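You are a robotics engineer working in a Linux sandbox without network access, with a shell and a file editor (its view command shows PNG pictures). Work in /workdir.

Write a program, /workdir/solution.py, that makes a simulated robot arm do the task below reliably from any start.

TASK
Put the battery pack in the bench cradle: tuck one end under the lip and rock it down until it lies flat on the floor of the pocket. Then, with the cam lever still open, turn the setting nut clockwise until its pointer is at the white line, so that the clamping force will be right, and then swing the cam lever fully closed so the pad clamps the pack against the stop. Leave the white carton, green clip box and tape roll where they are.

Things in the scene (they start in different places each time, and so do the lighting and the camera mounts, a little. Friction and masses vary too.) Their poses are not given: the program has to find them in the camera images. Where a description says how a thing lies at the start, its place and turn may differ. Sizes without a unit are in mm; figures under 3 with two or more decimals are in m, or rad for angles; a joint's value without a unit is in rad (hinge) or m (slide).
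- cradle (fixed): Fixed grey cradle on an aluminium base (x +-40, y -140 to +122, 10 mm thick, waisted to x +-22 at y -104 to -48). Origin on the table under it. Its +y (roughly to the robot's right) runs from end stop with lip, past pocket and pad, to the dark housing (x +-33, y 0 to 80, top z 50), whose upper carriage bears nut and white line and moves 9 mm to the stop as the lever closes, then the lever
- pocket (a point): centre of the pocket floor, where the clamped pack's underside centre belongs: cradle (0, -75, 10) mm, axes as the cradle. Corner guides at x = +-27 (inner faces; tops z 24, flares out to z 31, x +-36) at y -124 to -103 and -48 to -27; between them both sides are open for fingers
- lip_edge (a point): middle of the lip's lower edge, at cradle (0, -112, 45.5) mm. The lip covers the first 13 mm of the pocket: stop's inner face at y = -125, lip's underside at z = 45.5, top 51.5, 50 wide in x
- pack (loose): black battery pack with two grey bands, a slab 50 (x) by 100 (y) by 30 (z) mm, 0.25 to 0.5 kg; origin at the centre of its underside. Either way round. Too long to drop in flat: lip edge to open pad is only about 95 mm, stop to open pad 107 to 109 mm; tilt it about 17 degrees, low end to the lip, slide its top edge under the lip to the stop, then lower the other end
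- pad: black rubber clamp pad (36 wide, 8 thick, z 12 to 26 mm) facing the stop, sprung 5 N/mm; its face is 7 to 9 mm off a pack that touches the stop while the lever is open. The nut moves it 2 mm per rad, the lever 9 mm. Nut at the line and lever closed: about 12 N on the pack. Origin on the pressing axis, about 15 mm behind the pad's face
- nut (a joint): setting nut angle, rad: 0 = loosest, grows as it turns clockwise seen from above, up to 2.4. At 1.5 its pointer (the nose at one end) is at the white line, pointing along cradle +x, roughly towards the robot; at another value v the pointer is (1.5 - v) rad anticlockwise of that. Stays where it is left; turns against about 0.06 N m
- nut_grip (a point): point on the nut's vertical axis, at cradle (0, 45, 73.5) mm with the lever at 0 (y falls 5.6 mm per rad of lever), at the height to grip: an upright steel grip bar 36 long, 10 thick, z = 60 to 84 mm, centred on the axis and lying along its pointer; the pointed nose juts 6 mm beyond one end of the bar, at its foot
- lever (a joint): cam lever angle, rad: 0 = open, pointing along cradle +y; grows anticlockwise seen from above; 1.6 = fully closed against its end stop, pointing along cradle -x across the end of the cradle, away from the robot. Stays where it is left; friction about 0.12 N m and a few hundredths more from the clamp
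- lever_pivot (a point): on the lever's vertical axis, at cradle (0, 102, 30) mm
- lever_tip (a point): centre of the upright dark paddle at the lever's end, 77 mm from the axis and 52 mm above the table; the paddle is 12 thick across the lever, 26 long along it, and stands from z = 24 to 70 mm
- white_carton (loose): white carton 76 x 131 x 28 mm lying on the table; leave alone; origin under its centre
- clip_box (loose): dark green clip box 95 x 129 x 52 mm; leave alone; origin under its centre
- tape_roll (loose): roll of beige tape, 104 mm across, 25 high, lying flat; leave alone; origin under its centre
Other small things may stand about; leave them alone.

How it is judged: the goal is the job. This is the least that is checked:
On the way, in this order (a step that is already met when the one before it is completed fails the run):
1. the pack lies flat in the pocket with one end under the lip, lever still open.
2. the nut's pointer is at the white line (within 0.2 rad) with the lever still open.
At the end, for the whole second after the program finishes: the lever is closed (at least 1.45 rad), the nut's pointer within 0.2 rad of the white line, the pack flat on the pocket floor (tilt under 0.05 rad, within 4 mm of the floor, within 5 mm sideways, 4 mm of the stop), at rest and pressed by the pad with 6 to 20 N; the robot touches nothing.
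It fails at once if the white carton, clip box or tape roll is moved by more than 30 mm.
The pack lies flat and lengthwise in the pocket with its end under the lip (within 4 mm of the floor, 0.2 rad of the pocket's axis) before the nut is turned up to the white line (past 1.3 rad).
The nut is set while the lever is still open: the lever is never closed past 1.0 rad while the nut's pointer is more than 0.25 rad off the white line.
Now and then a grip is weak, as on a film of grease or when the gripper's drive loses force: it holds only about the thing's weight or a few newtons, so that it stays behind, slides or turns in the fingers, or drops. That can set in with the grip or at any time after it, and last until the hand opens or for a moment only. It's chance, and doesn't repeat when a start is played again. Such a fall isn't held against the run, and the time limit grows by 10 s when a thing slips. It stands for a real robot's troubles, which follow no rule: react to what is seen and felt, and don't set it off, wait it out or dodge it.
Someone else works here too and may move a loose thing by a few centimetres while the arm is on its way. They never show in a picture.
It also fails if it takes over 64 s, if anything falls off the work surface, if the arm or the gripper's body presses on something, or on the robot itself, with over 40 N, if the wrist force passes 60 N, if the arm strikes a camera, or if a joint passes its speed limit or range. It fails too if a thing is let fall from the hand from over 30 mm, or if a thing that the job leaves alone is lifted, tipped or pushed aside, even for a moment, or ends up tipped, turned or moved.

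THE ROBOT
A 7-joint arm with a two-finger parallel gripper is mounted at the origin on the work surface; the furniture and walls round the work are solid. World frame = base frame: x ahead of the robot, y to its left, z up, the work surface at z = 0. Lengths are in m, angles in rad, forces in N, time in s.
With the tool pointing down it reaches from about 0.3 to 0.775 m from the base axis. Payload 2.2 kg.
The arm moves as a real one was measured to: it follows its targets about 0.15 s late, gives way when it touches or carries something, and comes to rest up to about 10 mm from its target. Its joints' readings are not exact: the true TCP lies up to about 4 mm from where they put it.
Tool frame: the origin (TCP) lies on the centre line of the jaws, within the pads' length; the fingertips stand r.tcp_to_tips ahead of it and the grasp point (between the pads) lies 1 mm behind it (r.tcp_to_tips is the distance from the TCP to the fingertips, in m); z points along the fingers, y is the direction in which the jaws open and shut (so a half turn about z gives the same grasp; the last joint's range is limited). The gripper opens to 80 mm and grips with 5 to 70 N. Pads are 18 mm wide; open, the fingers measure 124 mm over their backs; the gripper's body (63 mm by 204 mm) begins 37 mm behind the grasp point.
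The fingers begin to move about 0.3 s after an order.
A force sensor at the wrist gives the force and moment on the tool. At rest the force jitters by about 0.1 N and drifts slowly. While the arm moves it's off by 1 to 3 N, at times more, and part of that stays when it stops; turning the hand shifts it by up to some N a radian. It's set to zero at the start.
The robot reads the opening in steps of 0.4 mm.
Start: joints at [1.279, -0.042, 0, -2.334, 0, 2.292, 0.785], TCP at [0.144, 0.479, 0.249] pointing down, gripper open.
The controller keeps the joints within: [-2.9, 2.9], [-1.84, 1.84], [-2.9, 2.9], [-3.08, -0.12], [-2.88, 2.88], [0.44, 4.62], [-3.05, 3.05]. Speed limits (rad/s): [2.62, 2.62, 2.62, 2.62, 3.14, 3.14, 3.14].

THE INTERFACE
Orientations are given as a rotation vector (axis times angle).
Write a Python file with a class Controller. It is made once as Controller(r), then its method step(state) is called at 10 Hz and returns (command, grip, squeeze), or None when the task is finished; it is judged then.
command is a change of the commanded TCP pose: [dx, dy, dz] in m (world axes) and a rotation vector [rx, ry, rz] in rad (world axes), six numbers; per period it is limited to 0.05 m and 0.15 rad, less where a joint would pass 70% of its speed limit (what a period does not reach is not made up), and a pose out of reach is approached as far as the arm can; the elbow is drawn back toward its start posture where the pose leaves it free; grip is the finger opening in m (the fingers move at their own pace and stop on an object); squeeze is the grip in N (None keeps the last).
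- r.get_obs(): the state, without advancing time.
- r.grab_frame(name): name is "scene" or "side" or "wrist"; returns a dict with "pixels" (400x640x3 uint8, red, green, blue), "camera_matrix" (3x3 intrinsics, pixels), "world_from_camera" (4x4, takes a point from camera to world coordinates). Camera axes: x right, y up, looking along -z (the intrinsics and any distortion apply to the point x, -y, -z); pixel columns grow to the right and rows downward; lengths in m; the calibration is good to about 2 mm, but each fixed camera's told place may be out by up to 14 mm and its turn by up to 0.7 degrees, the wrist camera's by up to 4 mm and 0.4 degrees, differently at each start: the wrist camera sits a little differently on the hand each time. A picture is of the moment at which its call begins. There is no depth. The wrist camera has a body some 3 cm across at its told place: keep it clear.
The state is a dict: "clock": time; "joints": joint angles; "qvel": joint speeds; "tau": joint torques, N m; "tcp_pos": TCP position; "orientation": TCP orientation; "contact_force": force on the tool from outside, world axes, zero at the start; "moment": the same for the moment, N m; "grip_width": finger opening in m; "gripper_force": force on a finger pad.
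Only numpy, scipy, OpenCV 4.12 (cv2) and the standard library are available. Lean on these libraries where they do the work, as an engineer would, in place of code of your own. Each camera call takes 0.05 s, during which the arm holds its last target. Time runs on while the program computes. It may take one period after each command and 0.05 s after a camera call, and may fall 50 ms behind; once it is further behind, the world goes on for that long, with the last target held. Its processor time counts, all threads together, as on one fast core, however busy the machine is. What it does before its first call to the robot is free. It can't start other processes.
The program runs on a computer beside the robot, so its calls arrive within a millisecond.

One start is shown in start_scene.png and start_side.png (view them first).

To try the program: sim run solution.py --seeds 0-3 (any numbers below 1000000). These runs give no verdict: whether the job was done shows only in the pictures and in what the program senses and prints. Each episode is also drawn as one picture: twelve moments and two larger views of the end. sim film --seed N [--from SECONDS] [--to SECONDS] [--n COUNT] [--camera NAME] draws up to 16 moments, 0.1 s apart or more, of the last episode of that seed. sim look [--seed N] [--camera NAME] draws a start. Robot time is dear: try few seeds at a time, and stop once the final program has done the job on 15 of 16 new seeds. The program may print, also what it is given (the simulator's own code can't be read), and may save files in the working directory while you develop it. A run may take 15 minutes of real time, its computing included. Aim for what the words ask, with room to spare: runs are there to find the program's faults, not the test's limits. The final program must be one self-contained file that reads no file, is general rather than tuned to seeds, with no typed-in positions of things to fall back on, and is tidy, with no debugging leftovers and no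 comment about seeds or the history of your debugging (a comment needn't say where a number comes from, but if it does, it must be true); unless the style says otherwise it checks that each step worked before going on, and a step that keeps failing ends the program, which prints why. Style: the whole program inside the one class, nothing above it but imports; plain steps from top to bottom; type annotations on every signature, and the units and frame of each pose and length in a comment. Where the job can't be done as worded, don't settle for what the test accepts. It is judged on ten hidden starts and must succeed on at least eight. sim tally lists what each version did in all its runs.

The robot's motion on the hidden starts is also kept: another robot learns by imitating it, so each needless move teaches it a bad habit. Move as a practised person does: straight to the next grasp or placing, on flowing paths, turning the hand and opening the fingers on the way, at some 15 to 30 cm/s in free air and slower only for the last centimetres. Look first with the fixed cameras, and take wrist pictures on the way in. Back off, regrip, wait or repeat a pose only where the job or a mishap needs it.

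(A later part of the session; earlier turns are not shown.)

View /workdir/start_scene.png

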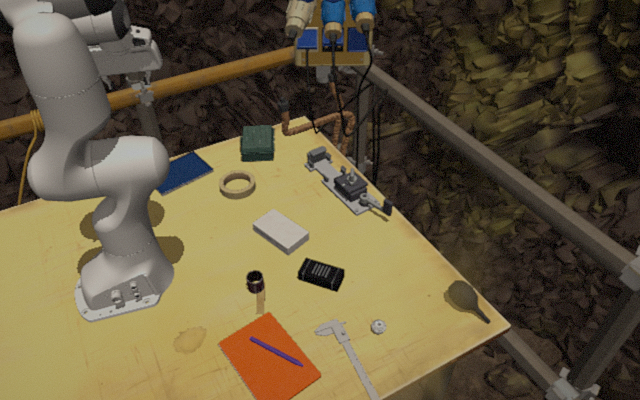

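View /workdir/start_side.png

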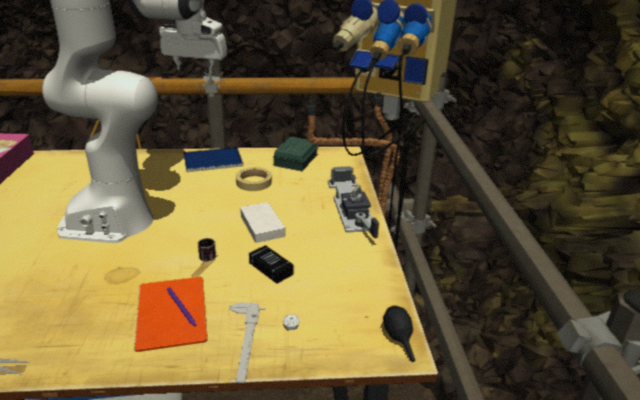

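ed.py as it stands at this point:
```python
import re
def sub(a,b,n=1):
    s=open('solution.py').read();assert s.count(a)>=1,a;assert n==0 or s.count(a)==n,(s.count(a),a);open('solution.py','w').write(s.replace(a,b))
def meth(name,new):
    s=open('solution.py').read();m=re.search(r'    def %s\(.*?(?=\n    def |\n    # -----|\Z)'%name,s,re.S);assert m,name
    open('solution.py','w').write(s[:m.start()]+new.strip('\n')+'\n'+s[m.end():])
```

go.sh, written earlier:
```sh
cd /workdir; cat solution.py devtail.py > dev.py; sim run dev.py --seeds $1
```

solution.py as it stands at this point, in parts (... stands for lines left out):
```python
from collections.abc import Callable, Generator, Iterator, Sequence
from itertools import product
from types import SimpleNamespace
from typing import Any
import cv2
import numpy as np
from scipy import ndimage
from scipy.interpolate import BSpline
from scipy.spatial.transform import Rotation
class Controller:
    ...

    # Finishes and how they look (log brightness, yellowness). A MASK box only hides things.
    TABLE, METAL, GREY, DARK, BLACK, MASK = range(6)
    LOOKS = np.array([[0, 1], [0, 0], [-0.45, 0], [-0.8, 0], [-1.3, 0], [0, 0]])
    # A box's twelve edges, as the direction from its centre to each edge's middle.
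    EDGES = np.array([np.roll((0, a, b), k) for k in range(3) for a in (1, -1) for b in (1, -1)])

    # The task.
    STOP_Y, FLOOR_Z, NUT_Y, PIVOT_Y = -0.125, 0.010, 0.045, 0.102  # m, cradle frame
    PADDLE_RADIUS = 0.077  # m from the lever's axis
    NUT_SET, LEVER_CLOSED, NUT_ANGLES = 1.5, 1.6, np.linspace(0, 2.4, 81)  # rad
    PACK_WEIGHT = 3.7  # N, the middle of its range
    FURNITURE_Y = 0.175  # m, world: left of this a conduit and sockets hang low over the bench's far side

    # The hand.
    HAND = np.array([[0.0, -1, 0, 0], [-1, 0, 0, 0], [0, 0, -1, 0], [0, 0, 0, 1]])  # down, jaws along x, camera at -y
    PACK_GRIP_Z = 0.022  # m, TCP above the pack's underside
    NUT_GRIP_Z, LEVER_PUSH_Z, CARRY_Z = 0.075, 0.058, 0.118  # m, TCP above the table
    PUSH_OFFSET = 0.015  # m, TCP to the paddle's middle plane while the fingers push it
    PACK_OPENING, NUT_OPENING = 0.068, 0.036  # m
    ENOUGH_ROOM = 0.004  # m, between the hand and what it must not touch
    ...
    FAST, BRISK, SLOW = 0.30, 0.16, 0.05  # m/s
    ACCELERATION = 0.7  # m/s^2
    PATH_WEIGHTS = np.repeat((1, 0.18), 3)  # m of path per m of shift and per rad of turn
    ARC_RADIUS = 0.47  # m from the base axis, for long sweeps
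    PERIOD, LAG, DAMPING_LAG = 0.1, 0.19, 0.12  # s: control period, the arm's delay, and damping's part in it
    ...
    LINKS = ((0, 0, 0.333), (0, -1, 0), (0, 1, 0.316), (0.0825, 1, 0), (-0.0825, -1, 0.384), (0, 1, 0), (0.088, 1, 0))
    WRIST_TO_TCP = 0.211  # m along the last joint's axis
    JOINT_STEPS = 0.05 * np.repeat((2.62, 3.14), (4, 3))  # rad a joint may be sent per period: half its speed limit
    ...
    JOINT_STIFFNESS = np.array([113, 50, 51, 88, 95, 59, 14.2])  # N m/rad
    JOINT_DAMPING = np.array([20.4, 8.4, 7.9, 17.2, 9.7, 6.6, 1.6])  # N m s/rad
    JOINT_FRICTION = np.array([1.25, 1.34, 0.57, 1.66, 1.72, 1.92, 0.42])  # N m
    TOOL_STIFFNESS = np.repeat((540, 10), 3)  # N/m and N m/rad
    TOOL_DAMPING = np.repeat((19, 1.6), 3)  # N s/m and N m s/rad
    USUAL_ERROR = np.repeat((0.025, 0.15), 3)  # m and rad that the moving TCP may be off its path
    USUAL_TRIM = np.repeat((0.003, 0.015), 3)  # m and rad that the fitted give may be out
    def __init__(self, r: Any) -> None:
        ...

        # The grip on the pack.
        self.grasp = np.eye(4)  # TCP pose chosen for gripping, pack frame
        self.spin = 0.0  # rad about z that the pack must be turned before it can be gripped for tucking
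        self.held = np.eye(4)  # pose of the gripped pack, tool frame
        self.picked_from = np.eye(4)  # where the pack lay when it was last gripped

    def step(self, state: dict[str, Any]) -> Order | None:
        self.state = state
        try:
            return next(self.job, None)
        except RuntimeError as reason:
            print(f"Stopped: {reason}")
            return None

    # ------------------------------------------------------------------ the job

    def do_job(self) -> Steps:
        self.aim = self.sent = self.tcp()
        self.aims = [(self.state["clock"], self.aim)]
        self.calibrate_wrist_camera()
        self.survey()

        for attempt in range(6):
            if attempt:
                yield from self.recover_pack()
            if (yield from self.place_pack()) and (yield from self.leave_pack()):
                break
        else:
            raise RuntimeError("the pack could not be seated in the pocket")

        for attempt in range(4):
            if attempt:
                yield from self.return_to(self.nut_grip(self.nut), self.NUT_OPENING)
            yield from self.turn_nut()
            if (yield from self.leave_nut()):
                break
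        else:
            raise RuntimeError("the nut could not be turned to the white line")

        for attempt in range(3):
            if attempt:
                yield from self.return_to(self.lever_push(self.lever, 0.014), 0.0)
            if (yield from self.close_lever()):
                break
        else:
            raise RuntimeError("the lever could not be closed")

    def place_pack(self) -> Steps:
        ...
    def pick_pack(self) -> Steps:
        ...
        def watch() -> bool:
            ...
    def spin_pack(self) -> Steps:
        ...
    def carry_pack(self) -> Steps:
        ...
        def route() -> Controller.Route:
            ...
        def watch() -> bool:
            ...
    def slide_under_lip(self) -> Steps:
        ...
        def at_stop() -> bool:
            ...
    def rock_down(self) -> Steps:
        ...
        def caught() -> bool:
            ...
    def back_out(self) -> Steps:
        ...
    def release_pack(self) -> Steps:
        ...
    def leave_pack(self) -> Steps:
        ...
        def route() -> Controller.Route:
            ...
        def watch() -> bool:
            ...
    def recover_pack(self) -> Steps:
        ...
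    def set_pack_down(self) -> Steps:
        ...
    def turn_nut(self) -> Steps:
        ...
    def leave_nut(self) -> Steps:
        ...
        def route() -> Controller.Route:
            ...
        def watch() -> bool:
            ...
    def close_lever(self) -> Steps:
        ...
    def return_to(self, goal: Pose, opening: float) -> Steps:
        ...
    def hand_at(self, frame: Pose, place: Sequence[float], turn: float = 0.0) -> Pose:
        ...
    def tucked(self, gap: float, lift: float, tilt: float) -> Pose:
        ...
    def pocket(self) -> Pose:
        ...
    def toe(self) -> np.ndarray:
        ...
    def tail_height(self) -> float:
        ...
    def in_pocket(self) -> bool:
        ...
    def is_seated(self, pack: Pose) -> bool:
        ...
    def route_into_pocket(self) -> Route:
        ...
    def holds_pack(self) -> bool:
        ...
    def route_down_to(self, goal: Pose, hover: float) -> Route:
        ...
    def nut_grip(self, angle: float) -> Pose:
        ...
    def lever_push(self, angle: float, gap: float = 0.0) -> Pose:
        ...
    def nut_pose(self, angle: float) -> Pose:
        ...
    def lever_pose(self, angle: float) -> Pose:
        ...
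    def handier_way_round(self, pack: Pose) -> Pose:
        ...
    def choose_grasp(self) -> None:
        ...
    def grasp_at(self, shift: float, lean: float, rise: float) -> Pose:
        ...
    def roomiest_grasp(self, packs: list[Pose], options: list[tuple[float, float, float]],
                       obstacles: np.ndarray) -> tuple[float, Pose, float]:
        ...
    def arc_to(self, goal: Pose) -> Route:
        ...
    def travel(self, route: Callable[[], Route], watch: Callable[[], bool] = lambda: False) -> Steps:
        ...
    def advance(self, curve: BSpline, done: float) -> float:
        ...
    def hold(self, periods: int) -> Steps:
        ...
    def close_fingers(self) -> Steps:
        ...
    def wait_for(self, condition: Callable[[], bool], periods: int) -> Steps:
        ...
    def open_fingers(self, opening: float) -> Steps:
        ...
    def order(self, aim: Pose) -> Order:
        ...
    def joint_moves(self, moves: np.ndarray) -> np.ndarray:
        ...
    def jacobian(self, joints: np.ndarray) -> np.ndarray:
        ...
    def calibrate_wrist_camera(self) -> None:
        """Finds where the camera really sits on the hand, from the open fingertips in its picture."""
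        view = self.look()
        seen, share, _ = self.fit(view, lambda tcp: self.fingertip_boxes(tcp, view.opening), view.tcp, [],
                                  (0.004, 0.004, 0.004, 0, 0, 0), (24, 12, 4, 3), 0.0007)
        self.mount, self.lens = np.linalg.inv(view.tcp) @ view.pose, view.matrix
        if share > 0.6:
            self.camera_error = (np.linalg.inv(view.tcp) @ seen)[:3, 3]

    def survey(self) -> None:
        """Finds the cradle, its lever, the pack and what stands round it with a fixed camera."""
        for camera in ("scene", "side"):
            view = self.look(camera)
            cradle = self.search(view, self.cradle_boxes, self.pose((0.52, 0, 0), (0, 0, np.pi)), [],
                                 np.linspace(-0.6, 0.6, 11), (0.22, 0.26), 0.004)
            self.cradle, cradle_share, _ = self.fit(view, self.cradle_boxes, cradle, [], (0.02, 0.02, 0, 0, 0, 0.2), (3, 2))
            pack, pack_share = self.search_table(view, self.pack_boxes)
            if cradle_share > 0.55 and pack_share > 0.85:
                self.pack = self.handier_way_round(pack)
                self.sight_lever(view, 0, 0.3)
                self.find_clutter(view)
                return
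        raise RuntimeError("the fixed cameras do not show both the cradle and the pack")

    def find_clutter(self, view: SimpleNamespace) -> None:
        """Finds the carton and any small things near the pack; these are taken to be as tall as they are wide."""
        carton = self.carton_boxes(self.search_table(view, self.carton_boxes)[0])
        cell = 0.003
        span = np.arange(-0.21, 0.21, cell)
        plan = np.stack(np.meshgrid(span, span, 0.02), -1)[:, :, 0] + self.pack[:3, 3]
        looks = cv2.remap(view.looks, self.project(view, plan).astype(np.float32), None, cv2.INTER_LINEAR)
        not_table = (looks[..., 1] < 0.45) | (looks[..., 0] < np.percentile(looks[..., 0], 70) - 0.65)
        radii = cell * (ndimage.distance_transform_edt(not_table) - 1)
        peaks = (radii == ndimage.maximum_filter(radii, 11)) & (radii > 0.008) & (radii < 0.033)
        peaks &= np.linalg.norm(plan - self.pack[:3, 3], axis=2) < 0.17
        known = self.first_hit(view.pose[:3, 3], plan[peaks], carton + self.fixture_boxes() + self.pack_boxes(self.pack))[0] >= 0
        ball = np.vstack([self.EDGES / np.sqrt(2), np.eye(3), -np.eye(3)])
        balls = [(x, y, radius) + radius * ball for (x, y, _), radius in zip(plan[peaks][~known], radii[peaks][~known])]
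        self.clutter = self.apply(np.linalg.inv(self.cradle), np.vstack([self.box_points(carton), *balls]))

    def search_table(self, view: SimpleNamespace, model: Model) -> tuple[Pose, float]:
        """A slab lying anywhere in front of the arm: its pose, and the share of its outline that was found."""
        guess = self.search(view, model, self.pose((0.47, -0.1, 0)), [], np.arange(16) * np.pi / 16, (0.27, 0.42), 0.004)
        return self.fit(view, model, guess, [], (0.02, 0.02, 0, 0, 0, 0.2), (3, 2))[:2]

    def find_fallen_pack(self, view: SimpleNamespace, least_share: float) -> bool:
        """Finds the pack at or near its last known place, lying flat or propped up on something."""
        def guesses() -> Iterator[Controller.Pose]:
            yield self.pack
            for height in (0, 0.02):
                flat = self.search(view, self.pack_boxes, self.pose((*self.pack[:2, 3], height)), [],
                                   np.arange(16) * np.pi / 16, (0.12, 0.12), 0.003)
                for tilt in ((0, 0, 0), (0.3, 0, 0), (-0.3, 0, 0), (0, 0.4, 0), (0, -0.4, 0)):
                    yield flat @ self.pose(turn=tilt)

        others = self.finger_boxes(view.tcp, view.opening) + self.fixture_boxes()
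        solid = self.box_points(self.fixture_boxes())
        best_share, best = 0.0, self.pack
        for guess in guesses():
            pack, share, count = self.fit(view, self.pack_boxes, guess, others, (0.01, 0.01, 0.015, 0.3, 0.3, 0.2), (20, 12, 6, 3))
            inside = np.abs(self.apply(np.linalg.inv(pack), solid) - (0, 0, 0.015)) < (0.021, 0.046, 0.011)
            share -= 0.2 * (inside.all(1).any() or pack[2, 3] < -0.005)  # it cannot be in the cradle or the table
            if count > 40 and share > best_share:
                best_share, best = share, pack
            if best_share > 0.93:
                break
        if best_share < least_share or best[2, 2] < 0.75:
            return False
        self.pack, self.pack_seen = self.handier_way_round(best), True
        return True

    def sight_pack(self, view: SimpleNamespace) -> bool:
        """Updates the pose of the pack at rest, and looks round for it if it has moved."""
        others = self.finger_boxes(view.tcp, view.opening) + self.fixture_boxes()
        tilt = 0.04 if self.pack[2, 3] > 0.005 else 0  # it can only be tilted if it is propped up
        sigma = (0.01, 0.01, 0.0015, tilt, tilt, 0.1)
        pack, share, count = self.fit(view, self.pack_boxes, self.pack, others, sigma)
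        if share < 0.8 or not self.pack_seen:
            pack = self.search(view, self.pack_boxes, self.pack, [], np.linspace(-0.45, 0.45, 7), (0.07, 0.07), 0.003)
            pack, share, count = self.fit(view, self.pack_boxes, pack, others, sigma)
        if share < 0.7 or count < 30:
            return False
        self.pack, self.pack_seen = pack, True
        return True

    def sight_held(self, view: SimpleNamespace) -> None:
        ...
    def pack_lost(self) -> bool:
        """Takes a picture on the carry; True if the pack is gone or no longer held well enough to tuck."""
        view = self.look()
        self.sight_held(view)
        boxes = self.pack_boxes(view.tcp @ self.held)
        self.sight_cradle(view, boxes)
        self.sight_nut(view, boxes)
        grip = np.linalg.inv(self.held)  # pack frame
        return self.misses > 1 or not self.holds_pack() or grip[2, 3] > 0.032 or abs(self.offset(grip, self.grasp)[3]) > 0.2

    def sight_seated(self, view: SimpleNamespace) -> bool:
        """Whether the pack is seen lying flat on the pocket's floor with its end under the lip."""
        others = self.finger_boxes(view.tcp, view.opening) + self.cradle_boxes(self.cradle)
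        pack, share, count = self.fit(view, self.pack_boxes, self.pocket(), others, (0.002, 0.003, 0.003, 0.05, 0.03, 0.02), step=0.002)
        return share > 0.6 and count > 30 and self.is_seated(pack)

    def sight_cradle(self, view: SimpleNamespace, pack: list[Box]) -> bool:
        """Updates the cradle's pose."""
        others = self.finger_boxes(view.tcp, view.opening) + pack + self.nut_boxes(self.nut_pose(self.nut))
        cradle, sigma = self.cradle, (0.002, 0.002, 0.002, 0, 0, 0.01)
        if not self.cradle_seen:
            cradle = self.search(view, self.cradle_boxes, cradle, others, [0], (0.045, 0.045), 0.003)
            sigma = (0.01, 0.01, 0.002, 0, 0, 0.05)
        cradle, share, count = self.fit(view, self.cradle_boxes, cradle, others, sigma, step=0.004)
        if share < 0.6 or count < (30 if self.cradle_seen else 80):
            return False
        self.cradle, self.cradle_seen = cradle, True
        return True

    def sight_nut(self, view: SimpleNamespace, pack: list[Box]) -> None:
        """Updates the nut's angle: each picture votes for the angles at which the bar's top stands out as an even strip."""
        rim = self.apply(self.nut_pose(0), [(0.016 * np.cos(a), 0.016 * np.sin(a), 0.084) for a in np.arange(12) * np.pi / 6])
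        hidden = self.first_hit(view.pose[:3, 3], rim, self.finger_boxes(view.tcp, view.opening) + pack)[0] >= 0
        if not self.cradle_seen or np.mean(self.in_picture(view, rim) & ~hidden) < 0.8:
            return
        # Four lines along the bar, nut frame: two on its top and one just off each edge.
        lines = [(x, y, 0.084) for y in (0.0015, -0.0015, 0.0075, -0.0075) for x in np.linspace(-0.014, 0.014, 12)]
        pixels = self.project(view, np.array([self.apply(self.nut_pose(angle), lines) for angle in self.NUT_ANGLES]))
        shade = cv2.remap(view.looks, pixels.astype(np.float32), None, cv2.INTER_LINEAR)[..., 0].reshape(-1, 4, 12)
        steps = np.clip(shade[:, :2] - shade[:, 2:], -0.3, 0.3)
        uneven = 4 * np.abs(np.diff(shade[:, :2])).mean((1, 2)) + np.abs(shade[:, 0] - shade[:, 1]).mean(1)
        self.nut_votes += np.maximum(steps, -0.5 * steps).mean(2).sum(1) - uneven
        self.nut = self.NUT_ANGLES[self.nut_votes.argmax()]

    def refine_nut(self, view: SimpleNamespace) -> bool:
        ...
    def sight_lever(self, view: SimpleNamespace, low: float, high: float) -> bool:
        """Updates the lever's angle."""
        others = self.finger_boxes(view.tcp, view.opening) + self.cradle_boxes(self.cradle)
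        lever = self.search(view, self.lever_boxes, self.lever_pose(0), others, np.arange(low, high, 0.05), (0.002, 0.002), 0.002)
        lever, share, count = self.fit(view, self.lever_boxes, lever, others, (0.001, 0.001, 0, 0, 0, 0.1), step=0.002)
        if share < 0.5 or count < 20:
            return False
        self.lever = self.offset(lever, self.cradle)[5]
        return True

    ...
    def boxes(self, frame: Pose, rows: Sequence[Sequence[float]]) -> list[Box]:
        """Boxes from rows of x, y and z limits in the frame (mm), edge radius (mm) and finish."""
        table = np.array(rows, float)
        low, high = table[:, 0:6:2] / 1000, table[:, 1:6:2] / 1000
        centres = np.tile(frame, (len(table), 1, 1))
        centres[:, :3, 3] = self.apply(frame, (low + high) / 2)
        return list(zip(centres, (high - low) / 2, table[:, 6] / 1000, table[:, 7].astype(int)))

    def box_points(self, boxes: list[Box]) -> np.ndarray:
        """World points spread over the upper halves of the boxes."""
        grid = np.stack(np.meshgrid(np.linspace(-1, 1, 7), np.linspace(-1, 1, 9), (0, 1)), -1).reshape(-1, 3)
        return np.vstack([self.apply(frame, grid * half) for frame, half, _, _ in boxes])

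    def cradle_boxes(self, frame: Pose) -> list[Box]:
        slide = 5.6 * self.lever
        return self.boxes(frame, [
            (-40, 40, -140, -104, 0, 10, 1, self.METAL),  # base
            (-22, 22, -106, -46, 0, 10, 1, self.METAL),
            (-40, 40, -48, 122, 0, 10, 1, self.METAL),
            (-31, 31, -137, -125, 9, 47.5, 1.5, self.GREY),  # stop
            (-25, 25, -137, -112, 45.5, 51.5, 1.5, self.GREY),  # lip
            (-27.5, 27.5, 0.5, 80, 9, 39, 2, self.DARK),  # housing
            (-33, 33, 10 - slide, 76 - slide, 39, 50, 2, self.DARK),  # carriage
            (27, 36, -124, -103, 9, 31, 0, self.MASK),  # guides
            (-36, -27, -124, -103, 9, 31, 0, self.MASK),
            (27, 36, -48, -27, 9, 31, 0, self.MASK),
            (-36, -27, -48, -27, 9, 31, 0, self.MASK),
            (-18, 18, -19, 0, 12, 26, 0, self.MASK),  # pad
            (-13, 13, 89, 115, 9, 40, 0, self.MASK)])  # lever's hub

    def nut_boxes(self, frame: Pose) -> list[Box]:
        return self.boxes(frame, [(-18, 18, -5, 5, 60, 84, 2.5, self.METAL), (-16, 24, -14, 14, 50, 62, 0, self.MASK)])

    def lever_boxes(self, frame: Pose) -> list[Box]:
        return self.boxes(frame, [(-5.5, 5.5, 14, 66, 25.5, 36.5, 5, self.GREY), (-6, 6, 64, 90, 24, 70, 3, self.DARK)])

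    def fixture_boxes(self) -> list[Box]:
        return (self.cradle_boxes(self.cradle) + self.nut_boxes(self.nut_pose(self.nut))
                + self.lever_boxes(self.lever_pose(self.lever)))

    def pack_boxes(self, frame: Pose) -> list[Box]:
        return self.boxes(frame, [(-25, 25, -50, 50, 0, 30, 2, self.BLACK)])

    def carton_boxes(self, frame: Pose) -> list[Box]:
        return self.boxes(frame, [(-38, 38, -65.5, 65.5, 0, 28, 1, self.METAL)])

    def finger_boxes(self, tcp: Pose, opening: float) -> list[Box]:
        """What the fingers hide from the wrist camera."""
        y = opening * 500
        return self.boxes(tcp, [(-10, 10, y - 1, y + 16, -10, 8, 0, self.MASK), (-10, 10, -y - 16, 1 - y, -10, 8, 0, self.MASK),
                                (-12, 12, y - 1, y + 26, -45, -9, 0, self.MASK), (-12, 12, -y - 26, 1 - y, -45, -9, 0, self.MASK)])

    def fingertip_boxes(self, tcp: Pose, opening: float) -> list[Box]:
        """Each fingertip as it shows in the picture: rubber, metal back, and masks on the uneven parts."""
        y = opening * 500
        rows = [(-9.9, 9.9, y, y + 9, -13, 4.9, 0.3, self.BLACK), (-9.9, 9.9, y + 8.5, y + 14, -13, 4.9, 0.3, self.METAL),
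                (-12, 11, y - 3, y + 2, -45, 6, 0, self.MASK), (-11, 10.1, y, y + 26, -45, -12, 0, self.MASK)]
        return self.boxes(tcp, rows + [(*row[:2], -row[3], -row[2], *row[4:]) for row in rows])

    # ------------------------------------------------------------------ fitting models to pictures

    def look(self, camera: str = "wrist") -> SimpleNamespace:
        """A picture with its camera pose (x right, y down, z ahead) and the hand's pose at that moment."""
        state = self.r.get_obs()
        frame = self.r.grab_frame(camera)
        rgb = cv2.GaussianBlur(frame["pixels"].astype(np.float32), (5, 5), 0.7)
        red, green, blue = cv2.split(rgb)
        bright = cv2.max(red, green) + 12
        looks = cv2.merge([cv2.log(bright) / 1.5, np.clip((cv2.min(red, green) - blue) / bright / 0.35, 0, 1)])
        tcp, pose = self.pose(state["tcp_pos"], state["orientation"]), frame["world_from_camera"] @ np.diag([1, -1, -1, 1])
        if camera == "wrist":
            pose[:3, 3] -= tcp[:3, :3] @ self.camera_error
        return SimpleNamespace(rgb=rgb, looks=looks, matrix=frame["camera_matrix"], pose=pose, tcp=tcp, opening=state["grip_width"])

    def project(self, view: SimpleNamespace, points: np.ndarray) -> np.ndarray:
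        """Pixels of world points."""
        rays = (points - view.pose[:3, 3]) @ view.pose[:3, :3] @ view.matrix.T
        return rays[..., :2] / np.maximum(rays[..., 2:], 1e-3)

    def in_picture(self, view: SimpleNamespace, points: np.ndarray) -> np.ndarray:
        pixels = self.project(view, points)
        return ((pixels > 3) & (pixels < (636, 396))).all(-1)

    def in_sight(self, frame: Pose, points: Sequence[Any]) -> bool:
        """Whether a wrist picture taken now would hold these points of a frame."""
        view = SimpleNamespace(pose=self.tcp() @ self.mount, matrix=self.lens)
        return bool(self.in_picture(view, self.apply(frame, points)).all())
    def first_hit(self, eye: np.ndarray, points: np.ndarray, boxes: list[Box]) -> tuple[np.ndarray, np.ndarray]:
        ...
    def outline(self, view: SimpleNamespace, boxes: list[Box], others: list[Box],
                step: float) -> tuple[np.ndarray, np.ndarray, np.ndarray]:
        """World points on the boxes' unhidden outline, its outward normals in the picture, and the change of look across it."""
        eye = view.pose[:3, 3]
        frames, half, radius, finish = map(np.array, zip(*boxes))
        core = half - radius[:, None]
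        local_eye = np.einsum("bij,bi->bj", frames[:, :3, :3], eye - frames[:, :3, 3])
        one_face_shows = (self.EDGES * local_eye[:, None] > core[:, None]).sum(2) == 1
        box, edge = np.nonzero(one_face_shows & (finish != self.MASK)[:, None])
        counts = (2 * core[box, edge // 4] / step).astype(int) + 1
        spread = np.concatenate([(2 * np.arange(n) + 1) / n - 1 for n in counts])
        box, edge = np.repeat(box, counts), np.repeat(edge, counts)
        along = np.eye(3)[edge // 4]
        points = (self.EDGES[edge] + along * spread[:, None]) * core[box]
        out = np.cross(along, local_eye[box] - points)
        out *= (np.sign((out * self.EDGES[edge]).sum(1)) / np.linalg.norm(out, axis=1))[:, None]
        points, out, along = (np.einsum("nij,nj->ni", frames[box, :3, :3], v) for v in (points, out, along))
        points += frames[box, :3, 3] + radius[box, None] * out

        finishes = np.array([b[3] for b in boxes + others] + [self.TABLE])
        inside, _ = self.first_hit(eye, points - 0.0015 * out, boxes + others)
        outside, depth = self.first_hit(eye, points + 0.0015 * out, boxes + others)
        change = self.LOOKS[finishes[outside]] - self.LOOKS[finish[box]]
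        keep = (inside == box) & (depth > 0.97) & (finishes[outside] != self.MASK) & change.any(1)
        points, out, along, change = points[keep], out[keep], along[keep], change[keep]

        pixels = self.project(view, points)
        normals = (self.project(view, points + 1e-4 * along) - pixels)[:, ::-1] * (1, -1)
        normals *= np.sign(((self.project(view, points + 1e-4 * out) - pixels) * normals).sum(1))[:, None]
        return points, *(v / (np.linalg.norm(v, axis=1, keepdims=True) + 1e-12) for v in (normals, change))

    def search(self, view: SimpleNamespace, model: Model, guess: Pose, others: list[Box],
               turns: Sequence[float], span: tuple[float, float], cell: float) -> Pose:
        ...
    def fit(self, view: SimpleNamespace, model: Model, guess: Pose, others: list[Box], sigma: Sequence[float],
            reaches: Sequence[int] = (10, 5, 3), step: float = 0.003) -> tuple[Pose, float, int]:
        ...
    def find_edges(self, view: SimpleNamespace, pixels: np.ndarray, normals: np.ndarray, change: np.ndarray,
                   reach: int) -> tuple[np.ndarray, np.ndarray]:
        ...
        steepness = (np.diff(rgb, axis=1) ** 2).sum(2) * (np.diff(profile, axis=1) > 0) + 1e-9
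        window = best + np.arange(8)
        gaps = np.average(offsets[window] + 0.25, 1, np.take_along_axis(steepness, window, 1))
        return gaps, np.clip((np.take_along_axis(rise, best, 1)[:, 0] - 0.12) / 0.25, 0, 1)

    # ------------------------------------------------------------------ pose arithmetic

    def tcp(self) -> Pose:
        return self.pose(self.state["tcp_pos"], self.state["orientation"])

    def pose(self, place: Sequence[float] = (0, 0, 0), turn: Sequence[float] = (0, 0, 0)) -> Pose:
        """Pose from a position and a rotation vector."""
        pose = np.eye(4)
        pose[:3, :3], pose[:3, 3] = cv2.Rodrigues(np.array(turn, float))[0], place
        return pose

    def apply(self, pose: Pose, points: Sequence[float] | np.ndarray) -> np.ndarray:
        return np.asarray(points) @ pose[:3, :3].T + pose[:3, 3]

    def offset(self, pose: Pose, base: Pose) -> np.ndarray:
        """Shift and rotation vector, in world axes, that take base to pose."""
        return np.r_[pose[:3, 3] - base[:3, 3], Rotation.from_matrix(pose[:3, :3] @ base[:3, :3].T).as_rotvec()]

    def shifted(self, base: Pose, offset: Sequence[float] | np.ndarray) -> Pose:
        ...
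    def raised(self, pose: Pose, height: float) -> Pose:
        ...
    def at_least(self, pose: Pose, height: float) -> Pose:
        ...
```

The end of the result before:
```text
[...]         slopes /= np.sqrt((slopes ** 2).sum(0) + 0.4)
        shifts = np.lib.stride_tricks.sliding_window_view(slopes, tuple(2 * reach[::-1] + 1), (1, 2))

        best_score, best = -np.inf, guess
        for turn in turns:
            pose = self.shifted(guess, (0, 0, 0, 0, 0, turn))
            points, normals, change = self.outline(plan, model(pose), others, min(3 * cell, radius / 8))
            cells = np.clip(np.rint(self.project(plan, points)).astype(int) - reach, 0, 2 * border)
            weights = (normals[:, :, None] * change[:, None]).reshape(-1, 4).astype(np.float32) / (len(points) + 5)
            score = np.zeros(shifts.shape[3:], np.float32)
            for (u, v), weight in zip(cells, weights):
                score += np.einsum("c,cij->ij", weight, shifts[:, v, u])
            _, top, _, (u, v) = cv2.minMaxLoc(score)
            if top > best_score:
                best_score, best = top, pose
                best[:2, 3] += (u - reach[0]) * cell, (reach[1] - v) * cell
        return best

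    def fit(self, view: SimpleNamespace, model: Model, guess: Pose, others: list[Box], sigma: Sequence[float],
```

```bash
cd /workdir && cat > e17.py <<'E'
from ed import *
sub("""            self.cradle, cradle_share, _ = self.fit(view, self.cradle_boxes, cradle, [], (0.02, 0.02, 0, 0, 0, 0.2), (3, 2))
""","""            self.cradle, cradle_share, _ = self.fit(view, self.cradle_boxes, cradle, [],
                                                    (0.02, 0.02, 0, 0, 0, 0.2), (3, 2))
""")
sub("""        known = self.first_hit(view.pose[:3, 3], plan[peaks], carton + self.fixture_boxes() + self.pack_boxes(self.pack))[0] >= 0
        ball = np.vstack([self.EDGES / np.sqrt(2), np.eye(3), -np.eye(3)])
        balls = [(x, y, radius) + radius * ball for (x, y, _), radius in zip(plan[peaks][~known], radii[peaks][~known])]
""","""        known = carton + self.fixture_boxes() + self.pack_boxes(self.pack)
        new = self.first_hit(view.pose[:3, 3], plan[peaks], known)[0] < 0
        ball = np.vstack([self.EDGES / np.sqrt(2), np.eye(3), -np.eye(3)])
        balls = [(x, y, radius) + radius * ball for (x, y, _), radius in zip(plan[peaks][new], radii[peaks][new])]
""")
sub("        cell = 0.003\n","        cell = 0.003  # m, of a plan view round the pack\n")
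sub("""        guess = self.search(view, model, self.pose((0.47, -0.1, 0)), [], np.arange(16) * np.pi / 16, (0.27, 0.42), 0.004)
""","""        guess = self.search(view, model, self.pose((0.47, -0.1, 0)), [], self.SLAB_TURNS, (0.27, 0.42), 0.004)
""")
sub("np.arange(16) * np.pi / 16, (0.12, 0.12)","self.SLAB_TURNS, (0.12, 0.12)")
sub("""
    # The task.
""","""    SLAB_TURNS = np.arange(16) * np.pi / 16  # rad, the headings at which a slab is looked for

    # The task.
""")
sub("""guess, others, (0.01, 0.01, 0.015, 0.3, 0.3, 0.2), (20, 12, 6, 3))""","""guess, others,
                                          (0.01, 0.01, 0.015, 0.3, 0.3, 0.2), (20, 12, 6, 3))""")
sub("""        return self.misses > 1 or not self.holds_pack() or grip[2, 3] > 0.032 or abs(self.offset(grip, self.grasp)[3]) > 0.2
""","""        slipped = grip[2, 3] > 0.032 or abs(self.offset(grip, self.grasp)[3]) > 0.2
        return slipped or self.misses > 1 or not self.holds_pack()
""")
sub("""self.pocket(), others, (0.002, 0.003, 0.003, 0.05, 0.03, 0.02), step=0.002)""","""self.pocket(), others,
                                      (0.002, 0.003, 0.003, 0.05, 0.03, 0.02), step=0.002)""")
sub("""each picture votes for the angles at which the bar's top stands out as an even strip.\"\"\"
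        rim = self.apply(self.nut_pose(0), [(0.016 * np.cos(a), 0.016 * np.sin(a), 0.084) for a in np.arange(12) * np.pi / 6])
""","""each picture votes for the angles at which the bar's top is an even strip.\"\"\"
        rim = np.array([self.apply(self.nut_pose(angle), (0.016, 0, 0.084)) for angle in np.arange(12) * np.pi / 6])
""")
sub("""        \"\"\"Updates the lever's angle.\"\"\"""","""        \"\"\"Updates the lever's angle, looking for it between low and high rad.\"\"\"""")
sub("""self.lever_pose(0), others, np.arange(low, high, 0.05), (0.002, 0.002), 0.002)""","""self.lever_pose(0), others,
                            np.arange(low, high, 0.05), (0.002, 0.002), 0.002)""")
meth('finger_boxes','''
    def finger_boxes(self, tcp: Pose, opening: float) -> list[Box]:
        """What the fingers hide from the wrist camera."""
        y = opening * 500  # mm, tool frame
        return self.mirrored_boxes(tcp, [(-10, 10, y - 1, y + 16, -10, 8, 0, self.MASK),
                                         (-12, 12, y - 1, y + 26, -45, -9, 0, self.MASK)])
''')
meth('fingertip_boxes','''
    def fingertip_boxes(self, tcp: Pose, opening: float) -> list[Box]:
        """Each fingertip as it shows in the picture: rubber, metal back, and masks on the uneven parts."""
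        y = opening * 500  # mm, tool frame
        return self.mirrored_boxes(tcp, [(-9.9, 9.9, y, y + 9, -13, 4.9, 0.3, self.BLACK),
                                         (-9.9, 9.9, y + 8.5, y + 14, -13, 4.9, 0.3, self.METAL),
                                         (-12, 11, y - 3, y + 2, -45, 6, 0, self.MASK),
                                         (-11, 10.1, y, y + 26, -45, -12, 0, self.MASK)])
''')
sub('''    def box_points(''','''    def mirrored_boxes(self, frame: Pose, rows: Sequence[Sequence[float]]) -> list[Box]:
        """The same as boxes, together with their mirror images in the frame's y."""
        return self.boxes(frame, [*rows, *((*row[:2], -row[3], -row[2], *row[4:]) for row in rows)])

    def box_points(''')
sub("        slide = 5.6 * self.lever\n","        slide = 5.6 * self.lever  # mm, of the carriage\n")
sub("""    def fixture_boxes(self) -> list[Box]:
""","""    def fixture_boxes(self) -> list[Box]:
        \"\"\"The cradle with its nut and lever, as last seen.\"\"\"
""")
sub("""        tcp, pose = self.pose(state["tcp_pos"], state["orientation"]), frame["world_from_camera"] @ np.diag([1, -1, -1, 1])
""","""        tcp = self.pose(state["tcp_pos"], state["orientation"])
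        pose = frame["world_from_camera"] @ np.diag([1, -1, -1, 1])
""")
sub("""matrix=frame["camera_matrix"], pose=pose, tcp=tcp, opening=state["grip_width"])""","""matrix=frame["camera_matrix"], pose=pose,
                               tcp=tcp, opening=state["grip_width"])""")
sub("""        \"\"\"World points on the boxes' unhidden outline, its outward normals in the picture, and the change of look across it.\"\"\"
""","""        \"\"\"The boxes' outline as far as the others leave it in view, sampled every step m.

        Returns world points, the outward normals in the picture, and the change of look across the outline.
        \"\"\"
""")
sub("""    def in_picture(self, view: SimpleNamespace, points: np.ndarray) -> np.ndarray:
""","""    def in_picture(self, view: SimpleNamespace, points: np.ndarray) -> np.ndarray:
        \"\"\"Which world points fall inside the picture.\"\"\"
""")
sub("""    def tcp(self) -> Pose:
""","""    def tcp(self) -> Pose:
        \"\"\"The TCP's pose as the joints report it.\"\"\"
""")
sub("""    def apply(self, pose: Pose, points: Sequence[float] | np.ndarray) -> np.ndarray:
""","""    def apply(self, pose: Pose, points: Sequence[Any] | np.ndarray) -> np.ndarray:
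        \"\"\"Takes points from a pose's own frame to the frame that the pose is given in.\"\"\"
""")
sub("""            raise RuntimeError("the lever could not be closed")
""","""            raise RuntimeError("the lever could not be closed")
        print(f"Done: pack seated, nut at {self.nut:.2f} rad, lever at {self.lever:.2f} rad")
""")
sub("""    def step(self, state: dict[str, Any]) -> Order | None:
""","""    def step(self, state: dict[str, Any]) -> Order | None:
        \"\"\"The next order, or None once the job is done or has had to stop.\"\"\"
""")
sub("""    def do_job(self) -> Steps:
""","""    def do_job(self) -> Steps:
        \"\"\"Looks, then does pack, nut and lever in turn; each is checked, and tried again if need be.\"\"\"
""")
sub("self.aim = self.sent = self.tcp()\n        self.aims","self.aim = self.sent = self.tcp()\n        self.aims")
sub("""    def sight_cradle(self, view: SimpleNamespace, pack: list[Box]) -> bool:
        \"\"\"Updates the cradle's pose.\"\"\"""","""    def sight_cradle(self, view: SimpleNamespace, pack: list[Box]) -> None:
        \"\"\"Updates the cradle's pose from the parts that the pack leaves in view.\"\"\"""")
sub("""        if share < 0.6 or count < (30 if self.cradle_seen else 80):
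            return False
        self.cradle, self.cradle_seen = cradle, True
        return True
""","""        if share >= 0.6 and count >= (30 if self.cradle_seen else 80):
            self.cradle, self.cradle_seen = cradle, True
""")
E
python3 e17.py; awk 'length>120{print FNR": "$0}' solution.py; python3 -m pyflakes solution.py 2>&1 | head; echo "{15483:('turn_nut',0,2.0,0.05), 8769:('carry',1.5,0.5,0.056)}" > fault.txt; bash go.sh 20,21 2>&1 | tail -30
```

```text
seed 20: ran (26.81 s, 0.06 s of it while the program computed)
  peaks (forces smoothed over 0.04 s; joint_speed as a share of its limit): {'wrist_N': 9.73, 'joint_speed': 0.39}; upsets: ['pack was moved 26 mm at 2.7 s']
  printed:
    Done: pack seated, nut at 1.51 rad, lever at 1.57 rad
    key 15483 [('pick_pack', 0.0), ('carry_pack', 5.3), ('slide_under_lip', 8.9), ('rock_down', 9.8), ('release_pack', 11.0), ('leave_pack', 11.4), ('turn_nut', 13.2), ('leave_nut', 16.2), ('return_to', 17.0), ('turn_nut', 18.9), ('leave_nut', 21.3), ('close_lever', 22.9), ('', 25.5)] nut 1.51 lever 1.57
seed 21: ran (32.02 s, 0.12 s of it while the program computed)
  peaks (forces smoothed over 0.04 s; joint_speed as a share of its limit): {'wrist_N': 16.39, 'joint_speed': 0.45}
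  printed:
    Done: pack seated, nut at 1.51 rad, lever at 1.58 rad
    key 8769 [('pick_pack', 0.0), ('carry_pack', 5.2), ('recover_pack', 7.3), ('pick_pack', 7.8), ('spin_pack', 10.3), ('recover_pack', 12.1), ('pick_pack', 12.2), ('carry_pack', 16.2), ('slide_under_lip', 19.5), ('rock_down', 20.4), ('release_pack', 21.6), ('leave_pack', 22.0), ('turn_nut', 23.8), ('leave_nut', 26.3), ('close_lever', 27.9), ('', 30.6)] nut 1.51 lever 1.58
seed 20 drawn, picture: /workdir/pics/film_66_20.png
seed 21 drawn, picture: /workdir/pics/film_66_21.png
2 run
```

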